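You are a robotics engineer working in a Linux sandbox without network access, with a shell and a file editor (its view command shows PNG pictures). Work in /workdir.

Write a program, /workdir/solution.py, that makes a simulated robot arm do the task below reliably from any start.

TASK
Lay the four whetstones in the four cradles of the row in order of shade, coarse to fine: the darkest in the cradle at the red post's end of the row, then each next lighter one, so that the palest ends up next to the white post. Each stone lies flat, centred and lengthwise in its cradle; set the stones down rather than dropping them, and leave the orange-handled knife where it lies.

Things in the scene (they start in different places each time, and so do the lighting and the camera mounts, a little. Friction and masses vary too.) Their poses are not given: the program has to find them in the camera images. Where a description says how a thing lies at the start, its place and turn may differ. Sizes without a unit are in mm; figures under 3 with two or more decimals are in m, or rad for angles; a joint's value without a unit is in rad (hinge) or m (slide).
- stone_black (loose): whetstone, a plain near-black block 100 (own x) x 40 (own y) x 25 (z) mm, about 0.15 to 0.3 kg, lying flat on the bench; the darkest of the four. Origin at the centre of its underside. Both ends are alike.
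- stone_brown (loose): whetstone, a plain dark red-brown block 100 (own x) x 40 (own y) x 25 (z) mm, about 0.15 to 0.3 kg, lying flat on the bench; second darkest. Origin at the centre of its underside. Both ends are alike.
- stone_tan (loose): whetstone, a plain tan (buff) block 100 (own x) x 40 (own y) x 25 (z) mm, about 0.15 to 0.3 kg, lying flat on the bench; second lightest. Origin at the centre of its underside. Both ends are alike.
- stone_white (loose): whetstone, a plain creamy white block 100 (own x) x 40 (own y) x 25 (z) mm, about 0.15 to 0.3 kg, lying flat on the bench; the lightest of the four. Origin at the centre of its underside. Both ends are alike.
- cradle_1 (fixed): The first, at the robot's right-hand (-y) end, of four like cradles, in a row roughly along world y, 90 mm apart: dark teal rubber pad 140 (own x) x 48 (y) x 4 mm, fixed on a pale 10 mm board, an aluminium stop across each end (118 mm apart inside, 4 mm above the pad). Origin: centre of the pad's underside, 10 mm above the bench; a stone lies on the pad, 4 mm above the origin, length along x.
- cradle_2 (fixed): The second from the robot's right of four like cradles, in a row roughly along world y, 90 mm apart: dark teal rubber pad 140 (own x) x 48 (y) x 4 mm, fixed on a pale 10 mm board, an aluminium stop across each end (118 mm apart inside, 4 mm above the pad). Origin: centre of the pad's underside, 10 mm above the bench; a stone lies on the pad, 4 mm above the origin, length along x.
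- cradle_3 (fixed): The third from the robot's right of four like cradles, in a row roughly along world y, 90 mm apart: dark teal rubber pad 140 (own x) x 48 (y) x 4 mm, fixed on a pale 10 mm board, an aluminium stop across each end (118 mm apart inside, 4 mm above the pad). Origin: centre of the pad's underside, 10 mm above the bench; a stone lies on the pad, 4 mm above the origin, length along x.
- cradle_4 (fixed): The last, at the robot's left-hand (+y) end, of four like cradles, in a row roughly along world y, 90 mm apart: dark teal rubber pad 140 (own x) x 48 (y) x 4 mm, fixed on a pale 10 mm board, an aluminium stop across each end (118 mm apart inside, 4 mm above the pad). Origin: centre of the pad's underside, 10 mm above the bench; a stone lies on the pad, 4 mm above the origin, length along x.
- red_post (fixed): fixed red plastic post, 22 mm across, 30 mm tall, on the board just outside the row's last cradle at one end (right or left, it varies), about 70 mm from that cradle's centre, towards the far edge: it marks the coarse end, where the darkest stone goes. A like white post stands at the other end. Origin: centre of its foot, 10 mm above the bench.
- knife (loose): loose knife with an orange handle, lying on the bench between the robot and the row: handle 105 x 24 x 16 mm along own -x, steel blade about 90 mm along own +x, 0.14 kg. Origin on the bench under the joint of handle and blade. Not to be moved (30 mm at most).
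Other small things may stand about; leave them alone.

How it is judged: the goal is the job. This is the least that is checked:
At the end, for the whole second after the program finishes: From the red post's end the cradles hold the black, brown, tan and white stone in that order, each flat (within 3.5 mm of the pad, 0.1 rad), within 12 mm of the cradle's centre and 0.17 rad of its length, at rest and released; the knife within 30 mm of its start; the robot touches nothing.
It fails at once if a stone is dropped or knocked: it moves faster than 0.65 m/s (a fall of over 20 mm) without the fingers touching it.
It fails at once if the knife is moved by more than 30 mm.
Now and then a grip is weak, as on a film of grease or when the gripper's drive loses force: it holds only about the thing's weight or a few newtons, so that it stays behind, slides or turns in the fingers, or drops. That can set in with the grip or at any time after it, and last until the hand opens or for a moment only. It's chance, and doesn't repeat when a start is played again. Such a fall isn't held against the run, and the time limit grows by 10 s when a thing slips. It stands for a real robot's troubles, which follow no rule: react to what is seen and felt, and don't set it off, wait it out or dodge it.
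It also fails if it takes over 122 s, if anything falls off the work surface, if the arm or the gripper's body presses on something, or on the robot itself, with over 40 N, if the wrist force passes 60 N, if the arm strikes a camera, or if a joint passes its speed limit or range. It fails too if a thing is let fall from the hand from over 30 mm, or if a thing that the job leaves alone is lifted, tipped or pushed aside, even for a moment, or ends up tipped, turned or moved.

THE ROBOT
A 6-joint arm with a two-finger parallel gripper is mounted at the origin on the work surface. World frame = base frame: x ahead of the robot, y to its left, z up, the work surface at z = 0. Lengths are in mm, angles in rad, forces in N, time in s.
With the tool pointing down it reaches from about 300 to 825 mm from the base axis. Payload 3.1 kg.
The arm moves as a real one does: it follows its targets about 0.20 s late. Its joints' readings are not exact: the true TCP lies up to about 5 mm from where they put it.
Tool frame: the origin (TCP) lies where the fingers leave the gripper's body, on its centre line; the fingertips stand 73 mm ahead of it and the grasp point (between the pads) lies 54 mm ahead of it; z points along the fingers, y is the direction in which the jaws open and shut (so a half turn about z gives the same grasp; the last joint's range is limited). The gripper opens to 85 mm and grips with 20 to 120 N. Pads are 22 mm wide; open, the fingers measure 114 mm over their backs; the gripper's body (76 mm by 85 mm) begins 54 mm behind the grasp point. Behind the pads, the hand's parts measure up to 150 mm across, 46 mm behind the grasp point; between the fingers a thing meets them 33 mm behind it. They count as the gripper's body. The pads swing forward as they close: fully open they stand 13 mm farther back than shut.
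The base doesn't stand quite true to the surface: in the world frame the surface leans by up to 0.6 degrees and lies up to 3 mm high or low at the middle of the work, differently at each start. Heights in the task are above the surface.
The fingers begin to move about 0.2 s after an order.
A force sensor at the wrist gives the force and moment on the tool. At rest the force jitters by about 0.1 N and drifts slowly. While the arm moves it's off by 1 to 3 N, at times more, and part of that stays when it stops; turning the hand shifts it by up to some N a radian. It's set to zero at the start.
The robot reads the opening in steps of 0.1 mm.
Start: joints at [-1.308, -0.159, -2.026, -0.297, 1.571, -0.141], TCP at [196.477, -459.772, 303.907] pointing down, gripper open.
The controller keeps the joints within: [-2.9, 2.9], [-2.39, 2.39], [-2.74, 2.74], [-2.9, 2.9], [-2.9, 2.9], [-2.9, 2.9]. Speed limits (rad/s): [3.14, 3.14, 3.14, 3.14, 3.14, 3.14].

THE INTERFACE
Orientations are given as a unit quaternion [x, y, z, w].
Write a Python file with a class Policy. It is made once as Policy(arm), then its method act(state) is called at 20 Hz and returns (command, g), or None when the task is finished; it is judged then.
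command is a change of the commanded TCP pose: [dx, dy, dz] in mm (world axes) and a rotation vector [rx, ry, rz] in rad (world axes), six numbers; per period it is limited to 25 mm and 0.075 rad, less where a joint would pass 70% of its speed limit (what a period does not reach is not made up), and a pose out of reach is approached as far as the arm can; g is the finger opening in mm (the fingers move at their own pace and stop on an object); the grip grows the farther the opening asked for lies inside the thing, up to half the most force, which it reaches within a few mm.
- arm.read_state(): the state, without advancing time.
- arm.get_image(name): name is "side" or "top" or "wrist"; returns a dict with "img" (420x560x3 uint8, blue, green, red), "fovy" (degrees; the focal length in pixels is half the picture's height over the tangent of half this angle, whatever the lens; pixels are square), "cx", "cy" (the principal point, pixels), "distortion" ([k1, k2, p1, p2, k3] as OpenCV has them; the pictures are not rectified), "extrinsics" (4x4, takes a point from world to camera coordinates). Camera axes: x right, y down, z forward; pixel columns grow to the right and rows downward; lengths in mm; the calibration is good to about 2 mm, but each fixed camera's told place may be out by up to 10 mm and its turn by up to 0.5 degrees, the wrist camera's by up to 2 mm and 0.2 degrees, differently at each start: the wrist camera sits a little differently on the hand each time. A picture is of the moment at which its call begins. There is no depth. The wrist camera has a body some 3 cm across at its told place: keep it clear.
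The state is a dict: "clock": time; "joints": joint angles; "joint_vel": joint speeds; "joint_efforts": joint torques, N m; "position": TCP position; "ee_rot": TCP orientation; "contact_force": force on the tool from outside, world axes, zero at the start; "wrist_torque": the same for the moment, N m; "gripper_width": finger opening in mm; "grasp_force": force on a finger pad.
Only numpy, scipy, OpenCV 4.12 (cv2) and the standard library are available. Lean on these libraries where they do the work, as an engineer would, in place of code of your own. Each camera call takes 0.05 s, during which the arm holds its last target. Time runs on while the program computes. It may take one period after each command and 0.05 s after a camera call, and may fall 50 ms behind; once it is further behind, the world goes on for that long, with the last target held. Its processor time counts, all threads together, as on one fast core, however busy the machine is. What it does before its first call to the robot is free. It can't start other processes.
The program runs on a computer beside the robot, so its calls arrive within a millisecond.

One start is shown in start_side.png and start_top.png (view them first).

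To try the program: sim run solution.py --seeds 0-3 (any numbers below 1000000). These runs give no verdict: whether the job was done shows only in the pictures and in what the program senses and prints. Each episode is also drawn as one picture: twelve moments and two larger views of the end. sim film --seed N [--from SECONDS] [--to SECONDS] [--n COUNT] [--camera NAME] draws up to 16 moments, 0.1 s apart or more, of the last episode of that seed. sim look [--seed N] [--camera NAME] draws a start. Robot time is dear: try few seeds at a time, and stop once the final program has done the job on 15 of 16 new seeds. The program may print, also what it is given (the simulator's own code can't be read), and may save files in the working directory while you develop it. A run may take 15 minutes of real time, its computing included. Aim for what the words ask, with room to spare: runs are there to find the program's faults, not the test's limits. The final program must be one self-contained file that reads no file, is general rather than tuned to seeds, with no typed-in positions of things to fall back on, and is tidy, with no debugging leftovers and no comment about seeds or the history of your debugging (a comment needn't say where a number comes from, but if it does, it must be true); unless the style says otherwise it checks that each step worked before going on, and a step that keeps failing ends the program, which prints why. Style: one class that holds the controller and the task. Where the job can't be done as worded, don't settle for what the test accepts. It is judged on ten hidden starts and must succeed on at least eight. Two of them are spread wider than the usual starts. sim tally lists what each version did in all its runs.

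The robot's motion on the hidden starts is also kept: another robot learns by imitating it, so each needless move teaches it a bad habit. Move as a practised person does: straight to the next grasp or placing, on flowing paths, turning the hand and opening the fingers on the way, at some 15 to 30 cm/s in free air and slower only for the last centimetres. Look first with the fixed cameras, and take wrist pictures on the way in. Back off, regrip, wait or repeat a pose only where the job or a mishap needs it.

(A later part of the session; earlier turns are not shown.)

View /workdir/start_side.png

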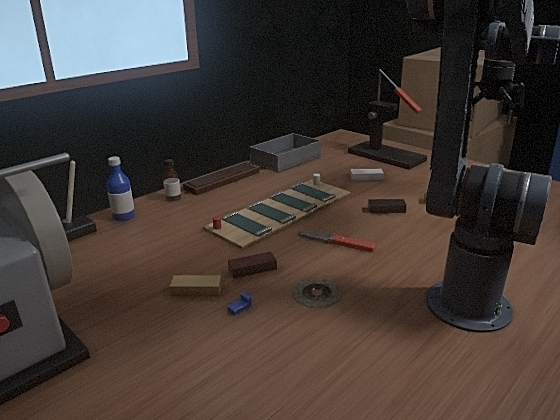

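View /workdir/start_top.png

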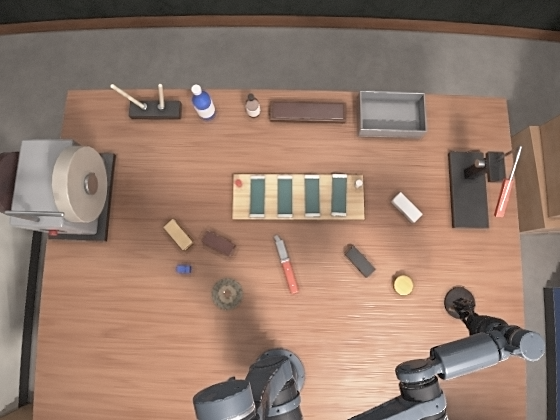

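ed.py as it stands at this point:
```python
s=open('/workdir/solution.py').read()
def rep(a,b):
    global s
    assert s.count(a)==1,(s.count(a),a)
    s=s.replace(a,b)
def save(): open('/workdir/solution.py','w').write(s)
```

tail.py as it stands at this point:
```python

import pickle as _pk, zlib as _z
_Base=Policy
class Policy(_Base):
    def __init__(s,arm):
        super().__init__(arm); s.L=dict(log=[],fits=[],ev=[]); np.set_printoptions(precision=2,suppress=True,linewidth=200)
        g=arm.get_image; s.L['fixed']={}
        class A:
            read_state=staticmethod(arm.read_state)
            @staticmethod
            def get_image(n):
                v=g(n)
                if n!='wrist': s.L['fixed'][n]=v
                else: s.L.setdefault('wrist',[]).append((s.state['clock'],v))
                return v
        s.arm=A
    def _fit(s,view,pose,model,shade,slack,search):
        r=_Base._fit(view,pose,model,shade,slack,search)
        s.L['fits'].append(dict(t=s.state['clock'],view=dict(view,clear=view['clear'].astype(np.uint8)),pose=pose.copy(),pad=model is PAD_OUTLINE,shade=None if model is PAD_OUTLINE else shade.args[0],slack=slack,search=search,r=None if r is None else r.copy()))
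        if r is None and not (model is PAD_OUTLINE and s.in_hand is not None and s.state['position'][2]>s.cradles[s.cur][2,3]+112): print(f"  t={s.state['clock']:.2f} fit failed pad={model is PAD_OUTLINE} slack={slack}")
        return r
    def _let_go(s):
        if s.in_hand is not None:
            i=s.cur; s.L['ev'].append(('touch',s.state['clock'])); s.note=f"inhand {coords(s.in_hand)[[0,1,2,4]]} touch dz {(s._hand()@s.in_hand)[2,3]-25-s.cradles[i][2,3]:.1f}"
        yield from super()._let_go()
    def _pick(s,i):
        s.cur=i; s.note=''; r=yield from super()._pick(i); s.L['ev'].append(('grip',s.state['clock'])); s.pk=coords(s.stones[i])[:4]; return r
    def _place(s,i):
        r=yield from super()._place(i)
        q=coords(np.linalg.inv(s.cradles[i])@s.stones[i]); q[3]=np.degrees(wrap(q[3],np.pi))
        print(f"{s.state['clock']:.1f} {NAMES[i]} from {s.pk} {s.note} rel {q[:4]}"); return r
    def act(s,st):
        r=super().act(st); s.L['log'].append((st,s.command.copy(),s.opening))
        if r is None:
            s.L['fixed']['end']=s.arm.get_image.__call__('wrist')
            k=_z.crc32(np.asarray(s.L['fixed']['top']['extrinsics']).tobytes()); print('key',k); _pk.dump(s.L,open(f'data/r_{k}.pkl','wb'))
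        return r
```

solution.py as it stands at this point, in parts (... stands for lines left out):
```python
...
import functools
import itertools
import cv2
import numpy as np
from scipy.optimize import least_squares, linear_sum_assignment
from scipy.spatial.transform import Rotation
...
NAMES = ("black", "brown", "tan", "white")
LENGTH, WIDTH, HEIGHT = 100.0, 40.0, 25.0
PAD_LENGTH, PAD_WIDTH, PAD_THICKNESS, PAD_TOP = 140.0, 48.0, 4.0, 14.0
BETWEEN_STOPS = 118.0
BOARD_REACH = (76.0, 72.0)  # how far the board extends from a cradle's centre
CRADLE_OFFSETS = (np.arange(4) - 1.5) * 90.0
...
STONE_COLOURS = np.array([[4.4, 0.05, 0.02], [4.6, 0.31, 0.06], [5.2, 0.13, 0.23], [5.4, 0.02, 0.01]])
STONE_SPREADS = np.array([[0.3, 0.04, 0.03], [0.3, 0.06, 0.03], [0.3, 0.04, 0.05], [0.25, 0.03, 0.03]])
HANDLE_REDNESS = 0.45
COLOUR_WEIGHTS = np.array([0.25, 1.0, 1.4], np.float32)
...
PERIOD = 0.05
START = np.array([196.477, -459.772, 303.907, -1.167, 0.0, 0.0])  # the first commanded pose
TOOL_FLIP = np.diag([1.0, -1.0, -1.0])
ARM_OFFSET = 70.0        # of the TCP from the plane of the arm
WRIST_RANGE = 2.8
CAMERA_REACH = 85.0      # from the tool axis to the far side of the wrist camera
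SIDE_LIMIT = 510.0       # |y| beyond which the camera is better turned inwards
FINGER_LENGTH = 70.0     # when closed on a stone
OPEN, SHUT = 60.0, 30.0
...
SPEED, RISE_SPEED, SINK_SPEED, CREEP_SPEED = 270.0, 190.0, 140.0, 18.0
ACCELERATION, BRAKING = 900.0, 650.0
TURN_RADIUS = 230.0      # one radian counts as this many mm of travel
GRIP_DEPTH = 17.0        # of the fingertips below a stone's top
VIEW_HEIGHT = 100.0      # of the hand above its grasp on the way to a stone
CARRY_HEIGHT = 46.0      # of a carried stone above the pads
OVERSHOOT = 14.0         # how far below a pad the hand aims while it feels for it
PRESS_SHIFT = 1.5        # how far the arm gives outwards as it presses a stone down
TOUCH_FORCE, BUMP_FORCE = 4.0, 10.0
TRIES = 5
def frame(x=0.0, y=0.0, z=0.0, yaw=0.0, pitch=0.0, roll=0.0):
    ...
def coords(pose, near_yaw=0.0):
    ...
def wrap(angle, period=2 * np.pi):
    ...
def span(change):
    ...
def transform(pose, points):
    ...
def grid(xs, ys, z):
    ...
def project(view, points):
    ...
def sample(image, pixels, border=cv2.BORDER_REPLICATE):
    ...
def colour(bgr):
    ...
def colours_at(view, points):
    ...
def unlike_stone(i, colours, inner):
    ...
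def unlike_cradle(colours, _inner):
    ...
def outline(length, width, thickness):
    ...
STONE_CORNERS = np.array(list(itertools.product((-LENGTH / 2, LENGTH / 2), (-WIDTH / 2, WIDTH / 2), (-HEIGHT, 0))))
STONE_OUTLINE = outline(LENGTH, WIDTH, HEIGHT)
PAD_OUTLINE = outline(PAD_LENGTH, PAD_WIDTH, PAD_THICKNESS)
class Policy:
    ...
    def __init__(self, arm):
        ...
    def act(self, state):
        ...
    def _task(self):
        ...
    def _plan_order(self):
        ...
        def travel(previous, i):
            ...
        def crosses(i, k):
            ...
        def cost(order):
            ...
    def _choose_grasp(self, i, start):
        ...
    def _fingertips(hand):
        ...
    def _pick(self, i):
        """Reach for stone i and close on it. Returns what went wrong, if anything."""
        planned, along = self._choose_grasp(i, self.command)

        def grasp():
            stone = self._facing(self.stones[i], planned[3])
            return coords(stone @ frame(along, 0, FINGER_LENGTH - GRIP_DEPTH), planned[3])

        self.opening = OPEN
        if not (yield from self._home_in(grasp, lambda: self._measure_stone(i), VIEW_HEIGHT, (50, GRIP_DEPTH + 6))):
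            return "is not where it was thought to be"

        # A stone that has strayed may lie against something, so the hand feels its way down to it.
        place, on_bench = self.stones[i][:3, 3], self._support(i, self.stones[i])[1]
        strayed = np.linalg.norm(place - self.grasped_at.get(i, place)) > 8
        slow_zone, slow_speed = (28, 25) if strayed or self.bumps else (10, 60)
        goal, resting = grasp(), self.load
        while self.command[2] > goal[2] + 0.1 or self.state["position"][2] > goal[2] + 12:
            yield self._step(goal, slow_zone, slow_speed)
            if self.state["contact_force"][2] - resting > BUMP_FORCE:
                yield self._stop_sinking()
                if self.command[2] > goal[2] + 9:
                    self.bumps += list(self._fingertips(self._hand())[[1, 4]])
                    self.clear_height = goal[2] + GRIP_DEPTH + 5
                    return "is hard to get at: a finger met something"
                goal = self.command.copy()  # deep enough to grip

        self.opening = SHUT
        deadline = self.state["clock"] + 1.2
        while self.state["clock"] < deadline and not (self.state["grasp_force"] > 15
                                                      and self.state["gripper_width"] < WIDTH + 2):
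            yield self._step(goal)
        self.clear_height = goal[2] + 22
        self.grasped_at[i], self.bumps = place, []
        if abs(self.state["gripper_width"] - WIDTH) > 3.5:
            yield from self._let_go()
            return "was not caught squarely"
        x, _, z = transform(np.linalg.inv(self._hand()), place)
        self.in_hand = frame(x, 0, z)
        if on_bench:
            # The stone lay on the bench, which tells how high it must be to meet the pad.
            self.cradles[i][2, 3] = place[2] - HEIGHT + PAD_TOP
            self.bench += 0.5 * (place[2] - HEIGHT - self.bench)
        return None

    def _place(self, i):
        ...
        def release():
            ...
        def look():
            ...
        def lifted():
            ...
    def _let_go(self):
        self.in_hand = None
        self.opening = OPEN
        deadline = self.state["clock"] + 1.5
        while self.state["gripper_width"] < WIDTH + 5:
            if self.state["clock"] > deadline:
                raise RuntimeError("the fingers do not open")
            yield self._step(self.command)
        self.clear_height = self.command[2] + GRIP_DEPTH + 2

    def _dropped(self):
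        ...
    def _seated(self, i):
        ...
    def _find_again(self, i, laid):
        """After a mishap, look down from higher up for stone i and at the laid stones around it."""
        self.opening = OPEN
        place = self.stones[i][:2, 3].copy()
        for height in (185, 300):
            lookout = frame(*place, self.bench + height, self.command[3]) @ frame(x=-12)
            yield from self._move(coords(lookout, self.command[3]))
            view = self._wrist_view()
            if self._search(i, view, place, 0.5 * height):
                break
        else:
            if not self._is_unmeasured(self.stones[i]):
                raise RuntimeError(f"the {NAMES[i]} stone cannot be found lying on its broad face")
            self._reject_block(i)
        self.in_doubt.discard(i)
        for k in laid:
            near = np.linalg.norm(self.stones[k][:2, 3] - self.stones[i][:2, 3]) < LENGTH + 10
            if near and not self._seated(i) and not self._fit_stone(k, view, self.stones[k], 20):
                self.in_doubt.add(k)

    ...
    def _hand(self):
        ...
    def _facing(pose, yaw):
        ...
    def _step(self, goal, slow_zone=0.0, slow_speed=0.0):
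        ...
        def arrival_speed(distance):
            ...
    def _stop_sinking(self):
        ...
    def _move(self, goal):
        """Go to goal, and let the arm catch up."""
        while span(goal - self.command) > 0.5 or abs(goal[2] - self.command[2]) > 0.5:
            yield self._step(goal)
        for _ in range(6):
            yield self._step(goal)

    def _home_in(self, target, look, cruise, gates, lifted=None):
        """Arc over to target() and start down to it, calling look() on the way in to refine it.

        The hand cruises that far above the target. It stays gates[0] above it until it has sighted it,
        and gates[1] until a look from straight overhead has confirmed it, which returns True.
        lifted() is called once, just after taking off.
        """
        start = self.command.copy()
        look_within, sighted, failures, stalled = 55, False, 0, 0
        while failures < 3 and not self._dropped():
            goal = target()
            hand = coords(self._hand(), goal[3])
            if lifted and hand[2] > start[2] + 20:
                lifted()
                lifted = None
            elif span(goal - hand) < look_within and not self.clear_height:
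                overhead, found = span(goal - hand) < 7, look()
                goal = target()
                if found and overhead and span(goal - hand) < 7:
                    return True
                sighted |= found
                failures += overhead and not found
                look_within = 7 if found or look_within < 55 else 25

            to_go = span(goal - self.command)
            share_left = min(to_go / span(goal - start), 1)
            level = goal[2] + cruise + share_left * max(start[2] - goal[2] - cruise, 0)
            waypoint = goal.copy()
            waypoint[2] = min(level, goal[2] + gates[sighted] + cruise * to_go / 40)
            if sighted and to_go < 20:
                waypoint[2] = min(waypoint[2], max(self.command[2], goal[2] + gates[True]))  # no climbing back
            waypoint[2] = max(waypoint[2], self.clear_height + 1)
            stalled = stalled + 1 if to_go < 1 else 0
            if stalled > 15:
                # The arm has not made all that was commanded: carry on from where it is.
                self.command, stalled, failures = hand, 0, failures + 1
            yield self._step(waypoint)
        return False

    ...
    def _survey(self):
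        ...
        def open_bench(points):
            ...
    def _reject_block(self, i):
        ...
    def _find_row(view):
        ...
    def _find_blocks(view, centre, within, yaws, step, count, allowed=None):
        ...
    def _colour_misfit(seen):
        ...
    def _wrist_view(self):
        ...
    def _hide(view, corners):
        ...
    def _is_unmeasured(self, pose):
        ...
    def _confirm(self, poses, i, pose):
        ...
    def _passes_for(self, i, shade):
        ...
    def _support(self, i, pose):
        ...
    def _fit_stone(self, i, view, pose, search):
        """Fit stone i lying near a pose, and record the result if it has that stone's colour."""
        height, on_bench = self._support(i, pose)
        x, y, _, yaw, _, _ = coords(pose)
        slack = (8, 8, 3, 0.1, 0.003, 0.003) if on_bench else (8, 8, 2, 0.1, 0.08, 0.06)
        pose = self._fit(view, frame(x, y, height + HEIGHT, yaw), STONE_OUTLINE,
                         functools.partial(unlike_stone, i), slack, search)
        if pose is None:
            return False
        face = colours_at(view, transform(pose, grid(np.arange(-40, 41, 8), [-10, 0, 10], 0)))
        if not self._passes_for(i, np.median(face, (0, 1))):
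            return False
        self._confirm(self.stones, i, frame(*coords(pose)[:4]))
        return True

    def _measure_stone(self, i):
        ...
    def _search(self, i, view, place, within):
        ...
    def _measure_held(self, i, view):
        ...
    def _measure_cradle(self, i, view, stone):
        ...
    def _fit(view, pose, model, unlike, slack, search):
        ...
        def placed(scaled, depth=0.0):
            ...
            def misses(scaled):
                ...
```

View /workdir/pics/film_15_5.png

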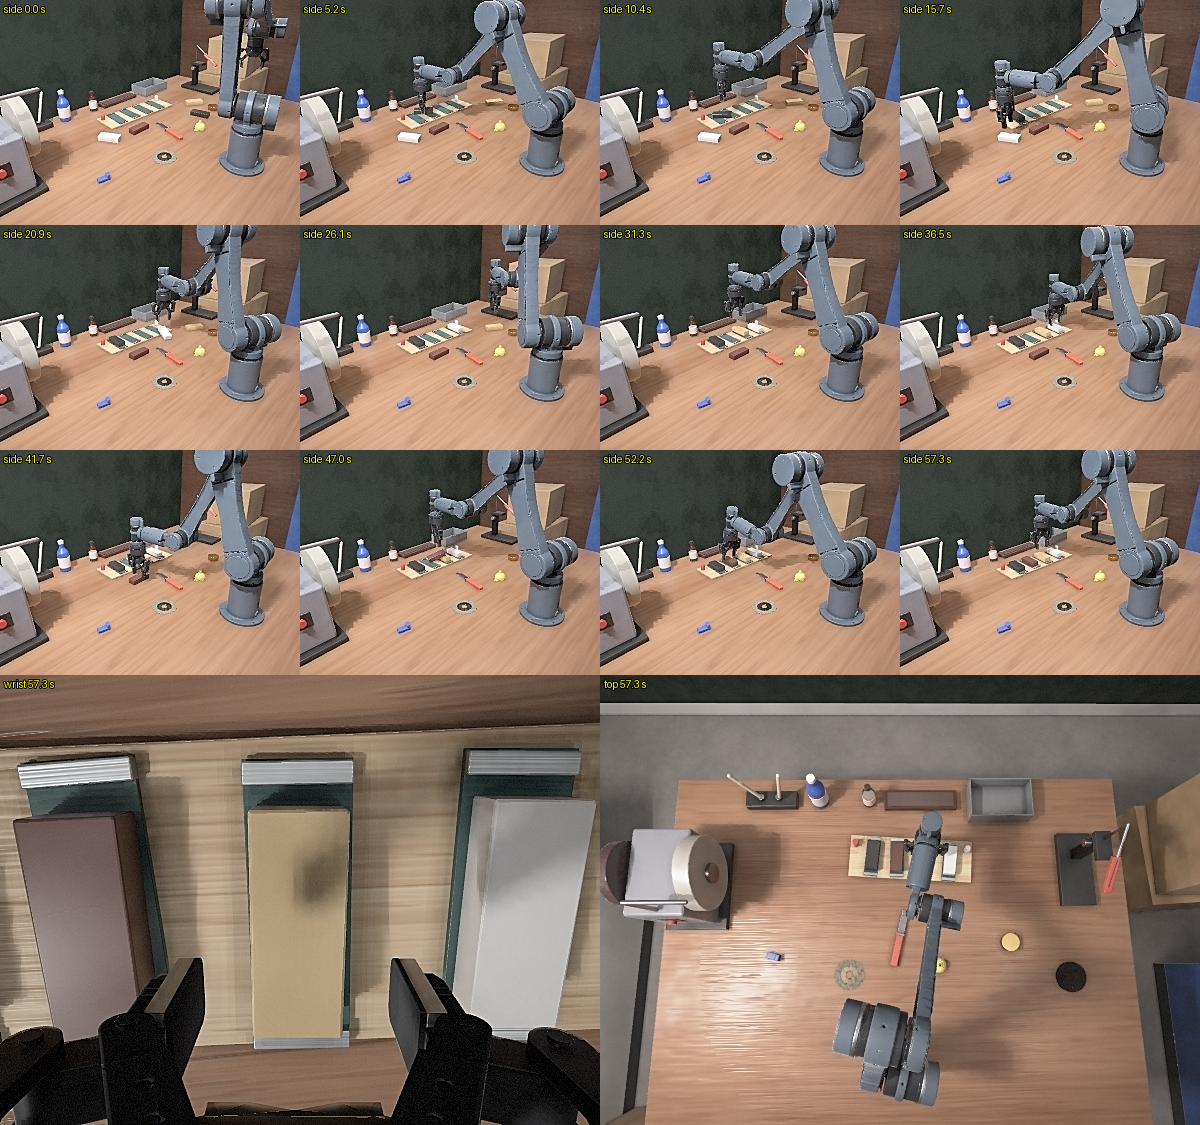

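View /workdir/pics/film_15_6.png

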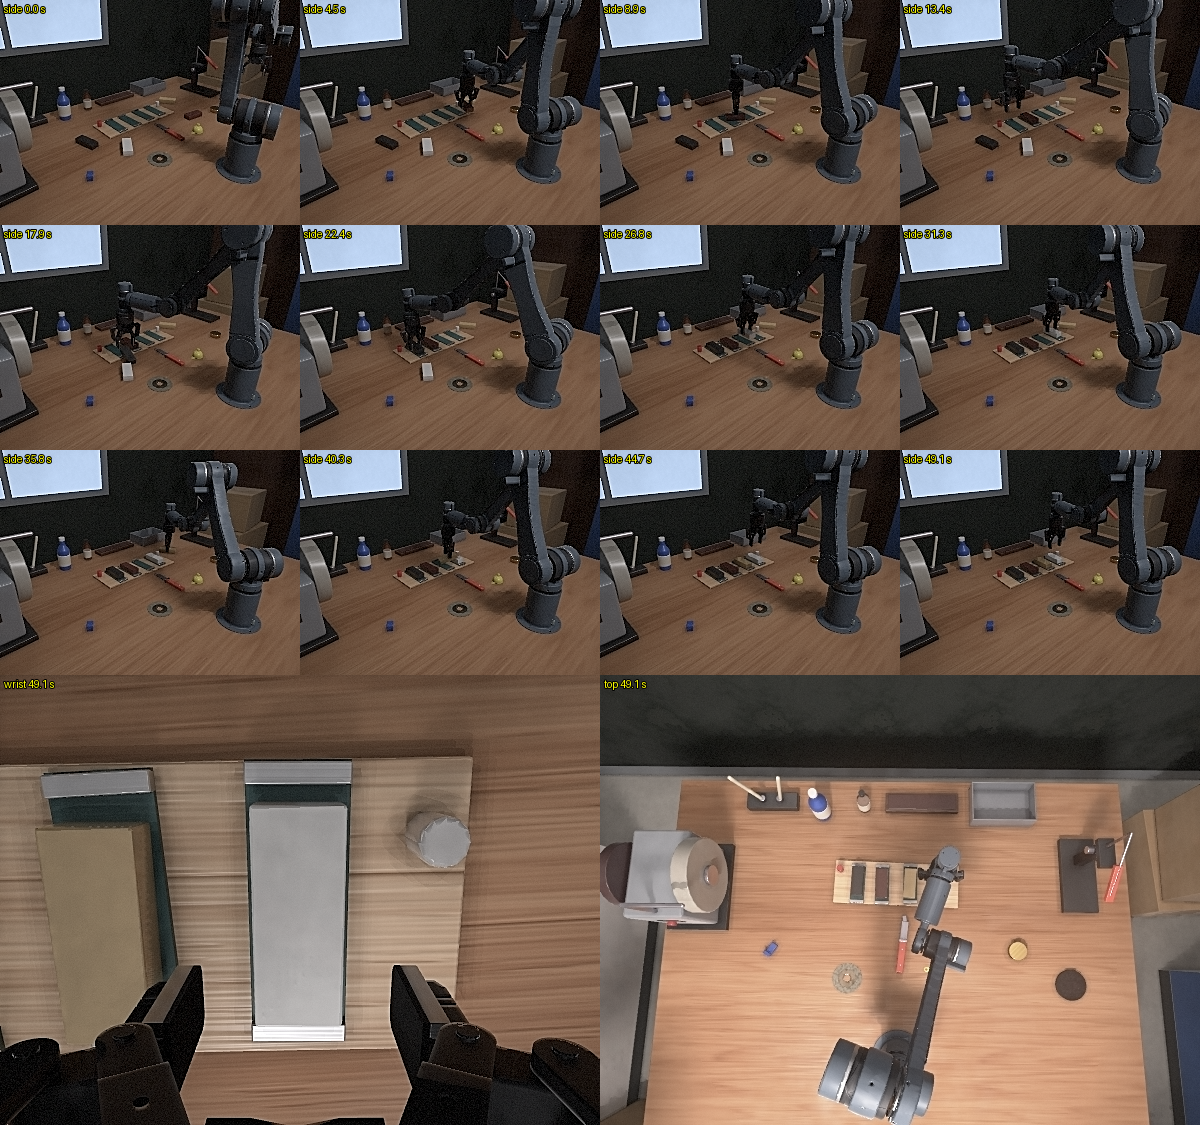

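```bash
cd /workdir; rm -f data/r_3978075408.pkl data/r_890373098.pkl; python3 - <<'E'
from ed import *
rep('''        self._confirm(self.stones, i, frame(*coords(pose)[:4]))
''','''        x, y, z, yaw, _, _ = coords(pose)
        if not on_bench:
            z = np.clip(z, height + HEIGHT - 3, height + HEIGHT + 3)  # a tilt makes the fitted height unsure
        self._confirm(self.stones, i, frame(x, y, z, yaw))
''')
rep('''        goal, resting = grasp(), self.load
''','''        goal, resting, deadline = grasp(), self.load, self.state["clock"] + 4
''')
rep('''            yield self._step(goal, slow_zone, slow_speed)
''','''            if self.state["clock"] > deadline:
                return "could not be reached"
            yield self._step(goal, slow_zone, slow_speed)
''')
rep('''        for _ in range(6):
            yield self._step(goal)
''','''        for _ in range(6):
            yield self._step(goal)
        if np.linalg.norm(self.state["position"] - goal[:3]) > 12:
            self.command = coords(self._hand(), goal[3])  # not all that was commanded was made
''')
rep("look_within, sighted, failures, stalled = 55","look_within, sighted, attempts, stalled = 55")
rep("while failures < 3 and","while attempts < 4 and")
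rep("failures += overhead and not found","attempts += overhead")
rep("self.command, stalled, failures = hand, 0, failures + 1","self.command, stalled, attempts = hand, 0, attempts + 1")
rep('''        """After a mishap, look down from higher up for stone i and at the laid stones around it."""
''','''        """After a mishap, look down from higher up for stone i and at the laid stones around it."""
''')
save()
t=open('tail.py').read()
t=t.replace("                else: s.L.setdefault('wrist',[]).append((s.state['clock'],v))\n","")
t=t.replace("s.L['fixed']['end']=s.arm.get_image.__call__('wrist')","s.L['fixed']['end']=s.arm.get_image('wrist'); s.L['fits']=s.L['fits'][-60:]")
open('tail.py','w').write(t)
E
cat solution.py; awk 'length>120{print FILENAME": "FNR}' solution.py; python3 -m pyflakes solution.py 2>&1 | head -3
```

```text
"""Lay four whetstones in their cradles, the darkest next to the red post.

The fixed cameras give the layout. Wrist pictures taken on the way in refine it: the
outlines of the stones and the pads are fitted to the colour edges in the picture.
Each stone is lowered until the wrist feels the pad, and is checked once it is let go.

Poses are 4x4 matrices or coordinates (x, y, z, yaw, pitch, roll), in mm and rad.
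All frames have z up. A stone's origin is the centre of its top face, a cradle's the
centre of its pad's top. The hand's is the TCP, with x towards the wrist camera.
"""
import functools
import itertools

import cv2
import numpy as np
from scipy.optimize import least_squares, linear_sum_assignment
from scipy.spatial.transform import Rotation

# The things
NAMES = ("black", "brown", "tan", "white")
LENGTH, WIDTH, HEIGHT = 100.0, 40.0, 25.0
PAD_LENGTH, PAD_WIDTH, PAD_THICKNESS, PAD_TOP = 140.0, 48.0, 4.0, 14.0
BETWEEN_STOPS = 118.0
BOARD_REACH = (76.0, 72.0)  # how far the board extends from a cradle's centre
CRADLE_OFFSETS = (np.arange(4) - 1.5) * 90.0

# Colours are (log brightness, log(R/G), log(G/B))
STONE_COLOURS = np.array([[4.4, 0.05, 0.02], [4.6, 0.31, 0.06], [5.2, 0.13, 0.23], [5.4, 0.02, 0.01]])
STONE_SPREADS = np.array([[0.3, 0.04, 0.03], [0.3, 0.06, 0.03], [0.3, 0.04, 0.05], [0.25, 0.03, 0.03]])
HANDLE_REDNESS = 0.45
COLOUR_WEIGHTS = np.array([0.25, 1.0, 1.4], np.float32)

# The robot
PERIOD = 0.05
START = np.array([196.477, -459.772, 303.907, -1.167, 0.0, 0.0])  # the first commanded pose
TOOL_FLIP = np.diag([1.0, -1.0, -1.0])
ARM_OFFSET = 70.0        # of the TCP from the plane of the arm
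WRIST_RANGE = 2.8
CAMERA_REACH = 85.0      # from the tool axis to the far side of the wrist camera
SIDE_LIMIT = 510.0       # |y| beyond which the camera is better turned inwards
FINGER_LENGTH = 70.0     # when closed on a stone
OPEN, SHUT = 60.0, 30.0

# The motion
SPEED, RISE_SPEED, SINK_SPEED, CREEP_SPEED = 270.0, 190.0, 140.0, 18.0
ACCELERATION, BRAKING = 900.0, 650.0
TURN_RADIUS = 230.0      # one radian counts as this many mm of travel
GRIP_DEPTH = 17.0        # of the fingertips below a stone's top
VIEW_HEIGHT = 100.0      # of the hand above its grasp on the way to a stone
CARRY_HEIGHT = 46.0      # of a carried stone above the pads
OVERSHOOT = 14.0         # how far below a pad the hand aims while it feels for it
PRESS_SHIFT = 1.5        # how far the arm gives outwards as it presses a stone down
TOUCH_FORCE, BUMP_FORCE = 4.0, 10.0
TRIES = 5


def frame(x=0.0, y=0.0, z=0.0, yaw=0.0, pitch=0.0, roll=0.0):
    pose = np.eye(4)
    pose[:3, :3] = Rotation.from_euler("ZYX", [yaw, pitch, roll]).as_matrix()
    pose[:3, 3] = x, y, z
    return pose


def coords(pose, near_yaw=0.0):
    """The coordinates of a pose, with the yaw within half a turn of near_yaw."""
    yaw, pitch, roll = Rotation.from_matrix(pose[:3, :3]).as_euler("ZYX")
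    return np.r_[pose[:3, 3], near_yaw + wrap(yaw - near_yaw), pitch, roll]


def wrap(angle, period=2 * np.pi):
    return (angle + period / 2) % period - period / 2


def span(change):
    """The length of a change of coordinates, level travel or turning, whichever takes longer."""
    return max(np.linalg.norm(change[:2]), TURN_RADIUS * np.linalg.norm(change[3:]), 1e-9)


def transform(pose, points):
    return np.asarray(points) @ pose[:3, :3].T + pose[:3, 3]


def grid(xs, ys, z):
    """Points of a level plane, indexed [y, x]."""
    return np.stack(np.meshgrid(xs, ys, float(z)), -1)[:, :, 0]


def project(view, points):
    """Pixels of world points. Written out because cv2.projectPoints is slow on whole grids."""
    p = transform(np.asarray(view["extrinsics"]), points)
    x, y = (p[..., i] / np.maximum(p[..., 2], 1.0) for i in (0, 1))
    k1, k2, p1, p2, k3 = view["distortion"]
    r2 = np.minimum(x * x + y * y, 2.0)
    radial = 1 + r2 * (k1 + r2 * (k2 + r2 * k3))
    focal = view["img"].shape[0] / 2 / np.tan(np.radians(view["fovy"]) / 2)
    return np.stack([view["cx"] + focal * (x * radial + 2 * p1 * x * y + p2 * (r2 + 2 * x * x)),
                     view["cy"] + focal * (y * radial + 2 * p2 * x * y + p1 * (r2 + 2 * y * y))], -1)


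def sample(image, pixels, border=cv2.BORDER_REPLICATE):
    """The image's values at an array of pixels."""
    flat = pixels.reshape(len(pixels), -1, 2).astype(np.float32)
    values = cv2.remap(image, flat, None, cv2.INTER_LINEAR, borderMode=border)
    return values.reshape(pixels.shape[:-1] + image.shape[2:])


def colour(bgr):
    """Log brightness, log(R/G) and log(G/B). Shadows hardly change the last two."""
    mix = np.array([[1 / 3, 1 / 3, 1 / 3], [0, -1, 1], [-1, 1, 0]], np.float32)
    return np.log(bgr.astype(np.float32) + 12) @ mix.T


def colours_at(view, points):
    return colour(sample(view["img"], project(view, points)))


def unlike_stone(i, colours, inner):
    """From 0 to 1, how far colours are from that of stone i, as it looks among the inner samples."""
    colours = colours * COLOUR_WEIGHTS
    distance = np.linalg.norm(colours[inner] - STONE_COLOURS[i] * COLOUR_WEIGHTS, axis=1)
    face = np.median(colours[inner][distance <= np.percentile(distance, 40)], 0)
    return 1 - np.exp(-np.linalg.norm(colours - face, axis=-1) / 0.3)


def unlike_cradle(colours, _inner):
    """From 0 to 1, how warm colours are: the board is, the teal pad and its grey stops are not."""
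    return 1 - np.exp(-np.maximum(colours[..., 1] + colours[..., 2] - 0.03, 0) / 0.2)


def outline(length, width, thickness):
    """A slab's top as short pieces of edge: the points along each, its outward normal, and the thickness."""
    along = np.linspace(-2.5, 2.5, 6)
    points, normals = [], []
    for sign in (1, -1):
        for x in np.linspace(-1, 1, 17) * (length / 2 - 5):
            points.append(grid(x + along, sign * width / 2, 0)[0])
            normals.append((0, sign, 0))
        for y in np.linspace(-1, 1, 7) * (width / 2 - 6):
            points.append(grid(sign * length / 2, y + along, 0)[:, 0])
            normals.append((sign, 0, 0))
    return np.array(points), np.array(normals, float), thickness


STONE_CORNERS = np.array(list(itertools.product((-LENGTH / 2, LENGTH / 2), (-WIDTH / 2, WIDTH / 2), (-HEIGHT, 0))))
STONE_OUTLINE = outline(LENGTH, WIDTH, HEIGHT)
PAD_OUTLINE = outline(PAD_LENGTH, PAD_WIDTH, PAD_THICKNESS)


class Policy:
    """The task is a generator that yields one command per period."""

    def __init__(self, arm):
        cv2.setNumThreads(1)
        self.arm = arm
        self.state = None
        self.load = 0.0           # smoothed upward force on the hand
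        self.command = START.copy()
        self.velocity = np.zeros(6)
        self.last_step = 0.0
        self.opening = OPEN
        self.clear_height = 0.0   # the hand rises to this before it moves sideways
        self.bench = 0.0          # height of the bench as the arm's readings have it
        self.cradles = []         # pose of each stone's cradle
        self.stones = []          # pose of each stone
        self.blocks = []          # poses of what might be stones in the top view
        self.block_costs = None   # [stone, block]: how badly that block passes for that stone
        self.unmeasured = []      # the poses that the wrist camera has yet to confirm
        self.grasped_at = {}      # where each stone lay when it was last grasped
        self.in_doubt = set()     # laid stones that could not be seen after a mishap beside them
        self.bumps = []           # fingertip places at which a descent was stopped
        self.in_hand = None       # pose of the held stone in the hand's frame
        self.grip_seen = False    # whether the latest picture bore that pose out
        self.task = self._task()

    def act(self, state):
        self.state = state
        self.load += 0.3 * (state["contact_force"][2] - self.load)
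        try:
            return next(self.task, None)
        except RuntimeError as reason:
            print(f"Giving up: {reason}.")
            return None

    # ---------------------------------------------------------------------------- the task

    def _task(self):
        self._survey()
        queue = self._plan_order()
        laid, tries = [], [0] * len(NAMES)
        while queue:
            i = queue[0]
            tries[i] += 1
            if tries[i] > TRIES:
                raise RuntimeError(f"the {NAMES[i]} stone is not in its cradle after {TRIES} tries")
            if i in self.in_doubt:
                trouble = "may have been knocked"
            else:
                trouble = (yield from self._pick(i)) or (yield from self._place(i))
            if trouble:
                print(f"The {NAMES[i]} stone {trouble}.")
                yield from self._find_again(i, laid)
            handled = [i] + laid
            laid = [k for k in handled if k not in self.in_doubt and self._seated(k)]
            queue = [k for k in handled if k not in laid] + queue[1:]
        yield from self._move(self.command + (0, 0, 60, 0, 0, 0))
        print("All four stones lie in their cradles.")

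    def _plan_order(self):
        """The order with the least travel, which rather does not carry a stone over those laid."""
        places = [coords(cradle) for cradle in self.cradles]

        @functools.cache
        def travel(previous, i):
            start = self.command if previous is None else places[previous]
            grasp = self._choose_grasp(i, start)[0]
            return span(grasp - start) + span(places[i] - grasp)

        @functools.cache
        def crosses(i, k):
            path = np.linspace(self.stones[i][:3, 3], places[i][:3], 20)
            return (abs(transform(np.linalg.inv(self.cradles[k]), path)[:, :2]) < (85, 35)).all(1).any()

        def cost(order):
            return (sum(travel(previous, i) for previous, i in zip((None,) + order, order))
                    + 120 * sum(crosses(i, k) for k, i in itertools.combinations(order, 2)))

        return list(min(itertools.permutations(range(len(NAMES))), key=cost))

    def _choose_grasp(self, i, start):
        """The hand's coordinates for grasping stone i, and how far along it from its centre that is.

        The grasp is central and needs the least turning, unless the fingers or the camera lack room.
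        """
        options = []
        for half_turns, along in itertools.product((0, 1), (0, -10, 10, -20, 20)):
            hand = self.stones[i] @ frame(yaw=half_turns * np.pi) @ frame(along, 0, FINGER_LENGTH - GRIP_DEPTH)
            x, y = hand[:2, 3]
            base_angle = np.arctan2(y, x) - np.arcsin(ARM_OFFSET / np.hypot(x, y))
            grasp = coords(hand, base_angle)
            if abs(grasp[3] - base_angle) > WRIST_RANGE:
                continue
            tips = self._fingertips(hand)
            gaps = [np.linalg.norm(tips - bump, axis=1).min() for bump in self.bumps]
            for k, other in enumerate(self.stones):
                if k != i:
                    outside = abs(transform(np.linalg.inv(other), tips)[:, :2]) - (LENGTH / 2, WIDTH / 2)
                    gaps.append(outside.max(1).min())
            turning = abs(grasp[3] - start[3]) + abs(grasp[3] - coords(self.cradles[i])[3])
            overhang = abs(y + CAMERA_REACH * np.sin(grasp[3])) - SIDE_LIMIT
            cost = 10 * turning + abs(along) + 3 * max(overhang, 0) + 8 * sum(max(8 - gap, 0) for gap in gaps)
            options.append((cost, grasp, along))
        return min(options, key=lambda option: option[0])[1:]

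    @staticmethod
    def _fingertips(hand):
        reach = OPEN / 2 + 5
        return transform(hand, grid([-10, 0, 10], [-reach, reach], -FINGER_LENGTH).reshape(-1, 3))

    def _pick(self, i):
        """Reach for stone i and close on it. Returns what went wrong, if anything."""
        planned, along = self._choose_grasp(i, self.command)

        def grasp():
            stone = self._facing(self.stones[i], planned[3])
            return coords(stone @ frame(along, 0, FINGER_LENGTH - GRIP_DEPTH), planned[3])

        self.opening = OPEN
        if not (yield from self._home_in(grasp, lambda: self._measure_stone(i), VIEW_HEIGHT, (50, GRIP_DEPTH + 6))):
            return "is not where it was thought to be"

        # A stone that has strayed may lie against something, so the hand feels its way down to it.
        place, on_bench = self.stones[i][:3, 3], self._support(i, self.stones[i])[1]
        strayed = np.linalg.norm(place - self.grasped_at.get(i, place)) > 8
        slow_zone, slow_speed = (28, 25) if strayed or self.bumps else (10, 60)
        goal, resting, deadline = grasp(), self.load, self.state["clock"] + 4
        while self.command[2] > goal[2] + 0.1 or self.state["position"][2] > goal[2] + 12:
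            if self.state["clock"] > deadline:
                return "could not be reached"
            yield self._step(goal, slow_zone, slow_speed)
            if self.state["contact_force"][2] - resting > BUMP_FORCE:
                yield self._stop_sinking()
                if self.command[2] > goal[2] + 9:
                    self.bumps += list(self._fingertips(self._hand())[[1, 4]])
                    self.clear_height = goal[2] + GRIP_DEPTH + 5
                    return "is hard to get at: a finger met something"
                goal = self.command.copy()  # deep enough to grip

        self.opening = SHUT
        deadline = self.state["clock"] + 1.2
        while self.state["clock"] < deadline and not (self.state["grasp_force"] > 15
                                                      and self.state["gripper_width"] < WIDTH + 2):
            yield self._step(goal)
        self.clear_height = goal[2] + 22
        self.grasped_at[i], self.bumps = place, []
        if abs(self.state["gripper_width"] - WIDTH) > 3.5:
            yield from self._let_go()
            return "was not caught squarely"
        x, _, z = transform(np.linalg.inv(self._hand()), place)
        self.in_hand = frame(x, 0, z)
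        if on_bench:
            # The stone lay on the bench, which tells how high it must be to meet the pad.
            self.cradles[i][2, 3] = place[2] - HEIGHT + PAD_TOP
            self.bench += 0.5 * (place[2] - HEIGHT - self.bench)
        return None

    def _place(self, i):
        """Carry the held stone to its cradle, set it down and check it. Returns what went wrong, if anything."""
        def release():
            return coords(self.cradles[i] @ frame(-PRESS_SHIFT, 0, HEIGHT) @ np.linalg.inv(self.in_hand))

        def look():
            view = self._wrist_view()
            self._measure_held(i, view)
            return self._measure_cradle(i, view, view["hand"] @ self.in_hand)

        def lifted():
            self._measure_held(i, self._wrist_view())

        arrived = yield from self._home_in(release, look, CARRY_HEIGHT, (22, 10), lifted)
        if not arrived and not self._dropped():
            print(f"The {NAMES[i]} stone's cradle is hard to see: going by the last sighting.")

        # The hand aims below the pad and creeps the last part, from higher up if the grip is in doubt.
< truncated lines 324-521 >
...          - 2 * np.log(score) + 2 * on_knife)
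        if len(costs) < len(NAMES):
            raise RuntimeError("fewer than four stones are to be seen")
        self.blocks, self.block_costs = [pose for _, pose, _ in blocks], np.transpose(costs)
        self.unmeasured = self.blocks + self.cradles
        self.stones = [self.blocks[j] for j in linear_sum_assignment(self.block_costs)[1]]

    def _reject_block(self, i):
        """Stone i is not the block it was taken for: share out the blocks again among the unseen stones."""
        self.block_costs[i, [block is self.stones[i] for block in self.blocks]] += 100
        unseen = [k for k, stone in enumerate(self.stones) if self._is_unmeasured(stone)]
        taken = np.array([not self._is_unmeasured(block) for block in self.blocks])
        for k, j in zip(unseen, linear_sum_assignment(self.block_costs[unseen] + 100 * taken)[1]):
            self.stones[k] = self.blocks[j]

    @staticmethod
    def _find_row(view):
        """Pose of the middle of the row of cradles, from its four teal stripes."""
        step, half_x, half_y = 4.0, 36, 54
        points = grid(np.arange(300, 920, step), np.arange(-540, 540, step), PAD_TOP)
        teal = np.clip(-colours_at(view, points)[..., 1], -0.15, 0.15)
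        window = grid(np.arange(-half_x, half_x + 1) * step, np.arange(-half_y, half_y + 1) * step, 0)
        found = []
        for yaw in np.radians(np.arange(-30, 31, 2)):
            p = transform(frame(yaw=-yaw), window)
            inside = (abs(p[..., 0]) < BETWEEN_STOPS / 2) & (abs(p[..., 1]) < 195)
            pads = inside & (abs(p[..., 1, None] - CRADLE_OFFSETS).min(-1) < PAD_WIDTH / 2)
            wood = inside & ~pads
            kernel = (pads / pads.sum() - wood / wood.sum()).astype(np.float32)
            _, score, _, (i, j) = cv2.minMaxLoc(cv2.matchTemplate(teal, kernel, cv2.TM_CCORR))
            found.append((score, *points[j + half_y, i + half_x], yaw))
        score, *place = max(found)
        if score < 0.03:
            raise RuntimeError("the row of cradles is not to be seen")
        return frame(*place)

    @staticmethod
    def _find_blocks(view, centre, within, yaws, step, count, allowed=None):
        """The best stone-sized, evenly coloured level rectangles around centre: (score, pose, colour)."""
        reach = np.asarray(within) + LENGTH / 2 + 14
        points = grid(*(np.arange(-r, r, step) for r in reach), 0) + centre
        colours = colours_at(view, points)
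        plan = colours * COLOUR_WEIGHTS
        plan = np.dstack([plan, (plan * plan).sum(-1)])
        rows, columns = plan.shape[:2]
        long, wide = (int(size / step) // 2 * 2 + 1 for size in (LENGTH - 16, WIDTH - 14))
        sum_colours = np.array([[1.0, 1.0, 1.0, 0.0]])
        scores = []
        for yaw in yaws:
            c, s = abs(np.cos(yaw)), abs(np.sin(yaw))
            size = int(columns * c + rows * s), int(columns * s + rows * c)
            turn = cv2.getRotationMatrix2D(((columns - 1) / 2, (rows - 1) / 2), np.degrees(yaw), 1)
            turn[:, 2] += (size[0] - columns) / 2, (size[1] - rows) / 2
            turned = cv2.warpAffine(plan, turn, size, borderMode=cv2.BORDER_REPLICATE)
            face = cv2.blur(turned, (long, wide))
            variance = face[..., 3] - cv2.transform(face * face, sum_colours)
            contrasts = []
            for axis, strip, offset in ((0, (long, 1), WIDTH / 2 + 5), (1, (1, wide), LENGTH / 2 + 5)):
                beside = cv2.blur(turned, strip)
                for sign in (1, -1):
                    change = np.roll(beside, sign * round(offset / step), axis) - face
                    contrasts.append(np.sqrt(cv2.transform(change * change, sum_colours)))
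            contrast = 0.6 * np.min(contrasts, 0) + 0.4 * np.mean(contrasts, 0)
            score = contrast / (np.sqrt(np.maximum(variance, 0)) + 0.04)
            scores.append(cv2.warpAffine(score, turn, (columns, rows),
                                         flags=cv2.INTER_LINEAR | cv2.WARP_INVERSE_MAP))
        scores = np.array(scores)
        best = scores.max(0) * (abs(points - centre)[..., :2] <= within).all(-1)
        if allowed is not None:
            best *= allowed(points)
        blocks = []
        for _ in range(count):
            _, score, _, (i, j) = cv2.minMaxLoc(best)
            if score < 0.5:
                break
            shade = colours[j - 2:j + 3, i - 2:i + 3].mean((0, 1))
            blocks.append((score, frame(*points[j, i], yaws[scores[:, j, i].argmax()]), shade))
            cv2.circle(best, (i, j), int(36 / step), 0, -1)
        return blocks

    @staticmethod
    def _colour_misfit(seen):
        """How unlike each of the four stones a colour is, allowing for glare, which pales it."""
        misfits = []
        for glare in (0.0, 0.3, 0.6):
            expected = STONE_COLOURS * (1, 1 - glare, 1 - glare) + (glare, 0, 0)
            distance = (((seen[..., None, :] - expected) / STONE_SPREADS) ** 2).sum(-1)
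            misfits.append(np.log1p(distance / 4 + glare))
        return np.min(misfits, 0)

    # ---------------------------------------------------------------------------- the wrist camera

    def _wrist_view(self):
        """A wrist picture, with the hand's pose and a mask of what the fingers leave clear."""
        self.state = self.arm.read_state()
        view = dict(self.arm.get_image("wrist"), hand=self._hand())
        view["clear"] = np.ones(view["img"].shape[:2], np.float32)
        gap = self.state["gripper_width"] / 2
        finger = np.array([(13, gap - 2, -72), (13, gap + 11, -72), (-14, gap - 2, -72), (-14, gap - 2, -20),
                           (16, gap - 8, -20), (20, gap + 20, -45), (24, 75, -15), (-14, 75, -15)])
        for side in (1, -1):
            self._hide(view, transform(view["hand"], finger * (1, side, 1)))
        return view

    @staticmethod
    def _hide(view, corners):
        cv2.fillConvexPoly(view["clear"], cv2.convexHull(project(view, corners).astype(np.int32)), 0)

    def _is_unmeasured(self, pose):
        return any(pose is other for other in self.unmeasured)

    def _confirm(self, poses, i, pose):
        """Record a measured pose. The top camera's error is much the same for all, so the unseen move with it."""
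        if self._is_unmeasured(poses[i]):
            self.unmeasured = [other for other in self.unmeasured if other is not poses[i]]
            for other in self.unmeasured:
                other[:2, 3] += pose[:2, 3] - poses[i][:2, 3]
        poses[i] = pose

    def _passes_for(self, i, shade):
        misfit = self._colour_misfit(shade)
        return misfit[i] < min(misfit.min() + 0.7, 1.6)

    def _support(self, i, pose):
        """How high stone i would rest at a pose, on the bench, the board or other stones, and whether on bare bench."""
        if i not in self.grasped_at:
            return self.bench, True
        footprint = transform(pose, grid(np.linspace(-45, 45, 7), [-16, 0, 16], 0))
        heights = np.full(footprint.shape[:2], self.bench)
        slabs = [(cradle, BOARD_REACH) for cradle in self.cradles]
        slabs += [(stone, (LENGTH / 2, WIDTH / 2)) for k, stone in enumerate(self.stones) if k != i]
        for slab, reach in slabs:
            over = (abs(transform(np.linalg.inv(slab), footprint)[..., :2]) < reach).all(-1)
            heights[over] = np.maximum(heights[over], slab[2, 3])
        return max(heights[1, 3], (heights.min() + heights.max()) / 2), heights.max() == self.bench

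    def _fit_stone(self, i, view, pose, search):
        """Fit stone i lying near a pose, and record the result if it has that stone's colour."""
        height, on_bench = self._support(i, pose)
        x, y, _, yaw, _, _ = coords(pose)
        slack = (8, 8, 3, 0.1, 0.003, 0.003) if on_bench else (8, 8, 2, 0.1, 0.08, 0.06)
        pose = self._fit(view, frame(x, y, height + HEIGHT, yaw), STONE_OUTLINE,
                         functools.partial(unlike_stone, i), slack, search)
        if pose is None:
            return False
        face = colours_at(view, transform(pose, grid(np.arange(-40, 41, 8), [-10, 0, 10], 0)))
        if not self._passes_for(i, np.median(face, (0, 1))):
            return False
        x, y, z, yaw, _, _ = coords(pose)
        if not on_bench:
            z = np.clip(z, height + HEIGHT - 3, height + HEIGHT + 3)  # a tilt makes the fitted height unsure
        self._confirm(self.stones, i, frame(x, y, z, yaw))
        return True

    def _measure_stone(self, i):
        """Refine the pose of stone i, which lies about below the hand."""
        view, pose = self._wrist_view(), self.stones[i]
        if self._is_unmeasured(pose):
            yaws = coords(pose)[3] + np.radians([-12, -6, 0, 6, 12])
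            blocks = self._find_blocks(view, (*pose[:2, 3], self.bench + HEIGHT), (35, 35), yaws, 2.5, 1)
            if blocks and blocks[0][0] > 1.8 and self._fit_stone(i, view, blocks[0][1], 14):
                return True
        return self._fit_stone(i, view, pose, 22)

    def _search(self, i, view, place, within):
        """Look for stone i around a place, at any turn, tilted or on top of something."""
        blocks = [block for rise in (3, 18, 36) for block in
                  self._find_blocks(view, (*place, self.bench + HEIGHT + rise), (within, within),
                                    np.radians(np.arange(0, 180, 10)), 4.0, 6)
                  if self._passes_for(i, block[2])]
        blocks.sort(key=lambda block: 1.5 * self._colour_misfit(block[2])[i] - 2 * np.log(block[0]))
        return any(self._fit_stone(i, view, pose, 20) for _, pose, _ in blocks[:5])

    def _measure_held(self, i, view):
        """Follow the held stone, which may have slid or swung between the pads."""
        pose = self._fit(view, view["hand"] @ self.in_hand, STONE_OUTLINE, functools.partial(unlike_stone, i),
                         (3, 1.5, 5, 0.005, 0.12, 0.005), 22)
        self.grip_seen = pose is not None
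        if pose is None:
            return
        x, y, z, _, pitch, _ = coords(np.linalg.inv(view["hand"]) @ pose)
        old_x, _, old_z, _, old_pitch, _ = coords(self.in_hand)
        if abs(x - old_x) < 4 and abs(z - old_z) < 6 and abs(pitch - old_pitch) < 0.13:
            x, z, pitch = old_x, old_z, old_pitch  # too little to be told from the picture's noise
        self.in_hand = frame(x, y, z, 0, pitch)

    def _measure_cradle(self, i, view, stone):
        """Refine the pose of cradle i from the part of it that a stone at the given pose leaves in view."""
        view = dict(view, clear=view["clear"].copy())
        self._hide(view, transform(stone, STONE_CORNERS * 1.02))
        pose = self._fit(view, self.cradles[i], PAD_OUTLINE, unlike_cradle, (8, 8, 1.5, 0.03, 0.002, 0.002), 36)
        if pose is not None:
            self._confirm(self.cradles, i, pose)
        return pose is not None

    @staticmethod
    def _fit(view, pose, model, unlike, slack, search):
        """Fit an outline to the edges at which unlike(), of the picture's colours, rises.

        slack is the uncertainty of the pose along and about its own axes, search the distance in
        pixels over which edges are sought. Chamfers and blur shift each side a little in or out,
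        which is fitted too. Returns the pose, or None if the edges do not bear it out.
        """
        points, normals, thickness = model
        sides = np.array([normals[:, axis] == sign for axis in (0, 1) for sign in (1, -1)])

        apart = np.linalg.norm(points.mean(1) - points.mean(1)[:, None], axis=-1)
        neighbours = (sides.T @ sides) * np.exp(-0.5 * (apart / 8) ** 2)

        def placed(scaled, depth=0.0):
            inset = 0.4 + 0.5 * scaled[6] + 0.5 * scaled[7:] @ sides
            return transform(pose @ frame(*scaled[:6] * slack), points - (inset[:, None] * normals + (0, 0, depth))[:, None])

        unknowns = np.eye(11)
        scaled = np.zeros(len(unknowns))
        for reach in (search, search // 2, 5):
            pixels = project(view, placed(scaled))
            tangents = pixels[:, -1] - pixels[:, 0]
            outward = tangents[:, ::-1] * (1, -1) / np.linalg.norm(tangents, axis=1, keepdims=True)
            from_centre = pixels.mean(1) - pixels.mean((0, 1))
            outward *= np.sign((from_centre * outward).sum(1, keepdims=True))

            offsets = np.arange(-reach - 4, reach + 5)
            scans = pixels[:, :, None] + offsets[:, None] * outward[:, None, None]
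            clear = (sample(view["clear"], scans, cv2.BORDER_CONSTANT) > 0.99).all(1)
            inner = clear & (offsets < -2)
            if inner.sum() < 10:
                return None
            profiles = unlike(colour(sample(view["img"], scans).mean(1)), inner)
            change = np.gradient(cv2.GaussianBlur(profiles, (9, 1), 1.5), axis=1)
            clear = cv2.erode(clear.astype(np.uint8), np.ones((1, 7))) > 0
            change = neighbours @ (change * clear) / (neighbours @ clear + 1e-9)
            strength = np.sqrt(np.maximum(abs(change) - 0.004, 0))
            # Where a side face shows, its lower edge follows the upper one at a known distance.
            flank = ((project(view, placed(scaled, thickness)) - pixels).mean(1) * outward).sum(1)
            lower = np.arange(len(offsets)) + np.maximum(flank, 0).round().astype(int)[:, None]
            rise = strength + 0.85 * np.take_along_axis(strength, np.minimum(lower, len(offsets) - 1), 1)
            rise *= clear * (change > 0) * np.exp(-0.5 * (offsets / (1.5 * reach)) ** 2)
            peak = rise[:, 4:-4].argmax(1) + 4
            before, at, after = (rise[np.arange(len(rise)), peak + i] for i in (-1, 0, 1))
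            found = offsets[peak] + np.clip((after - before) / (4 * at - 2 * before - 2 * after + 1e-9), -1, 1)
            edges = pixels.mean(1) + found[:, None] * outward
            in_view = clear[:, reach + 4]
            use = in_view & (at > 0.1)
            if use.sum() < 6:
                return None

            def misses(scaled):
                return ((project(view, placed(scaled).mean(1)) - edges) * outward).sum(1)

            # The misses are close to linear in the pose, so one Jacobian serves a whole pass.
            miss, noise = misses(scaled), reach / 4
            slope = np.transpose([(misses(scaled + 0.01 * axis) - miss) / 0.01 for axis in unknowns])
            a = np.vstack([slope[use] / noise, unknowns])
            b = np.r_[(miss - slope @ scaled)[use] / noise, np.zeros(len(unknowns))]
            scaled = least_squares(lambda s: a @ s + b, scaled, lambda s: a.copy(), loss="soft_l1", ftol=1e-3).x

        good = use & (abs(misses(scaled)) < 2.5)
        needed = (sides[0] | sides[1], sides[2], sides[3])
        if any(good[side].sum() < max(1, 0.5 * in_view[side].sum()) for side in needed):
            return None
        return pose @ frame(*scaled[:6] * slack)
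solution.py: 732
```

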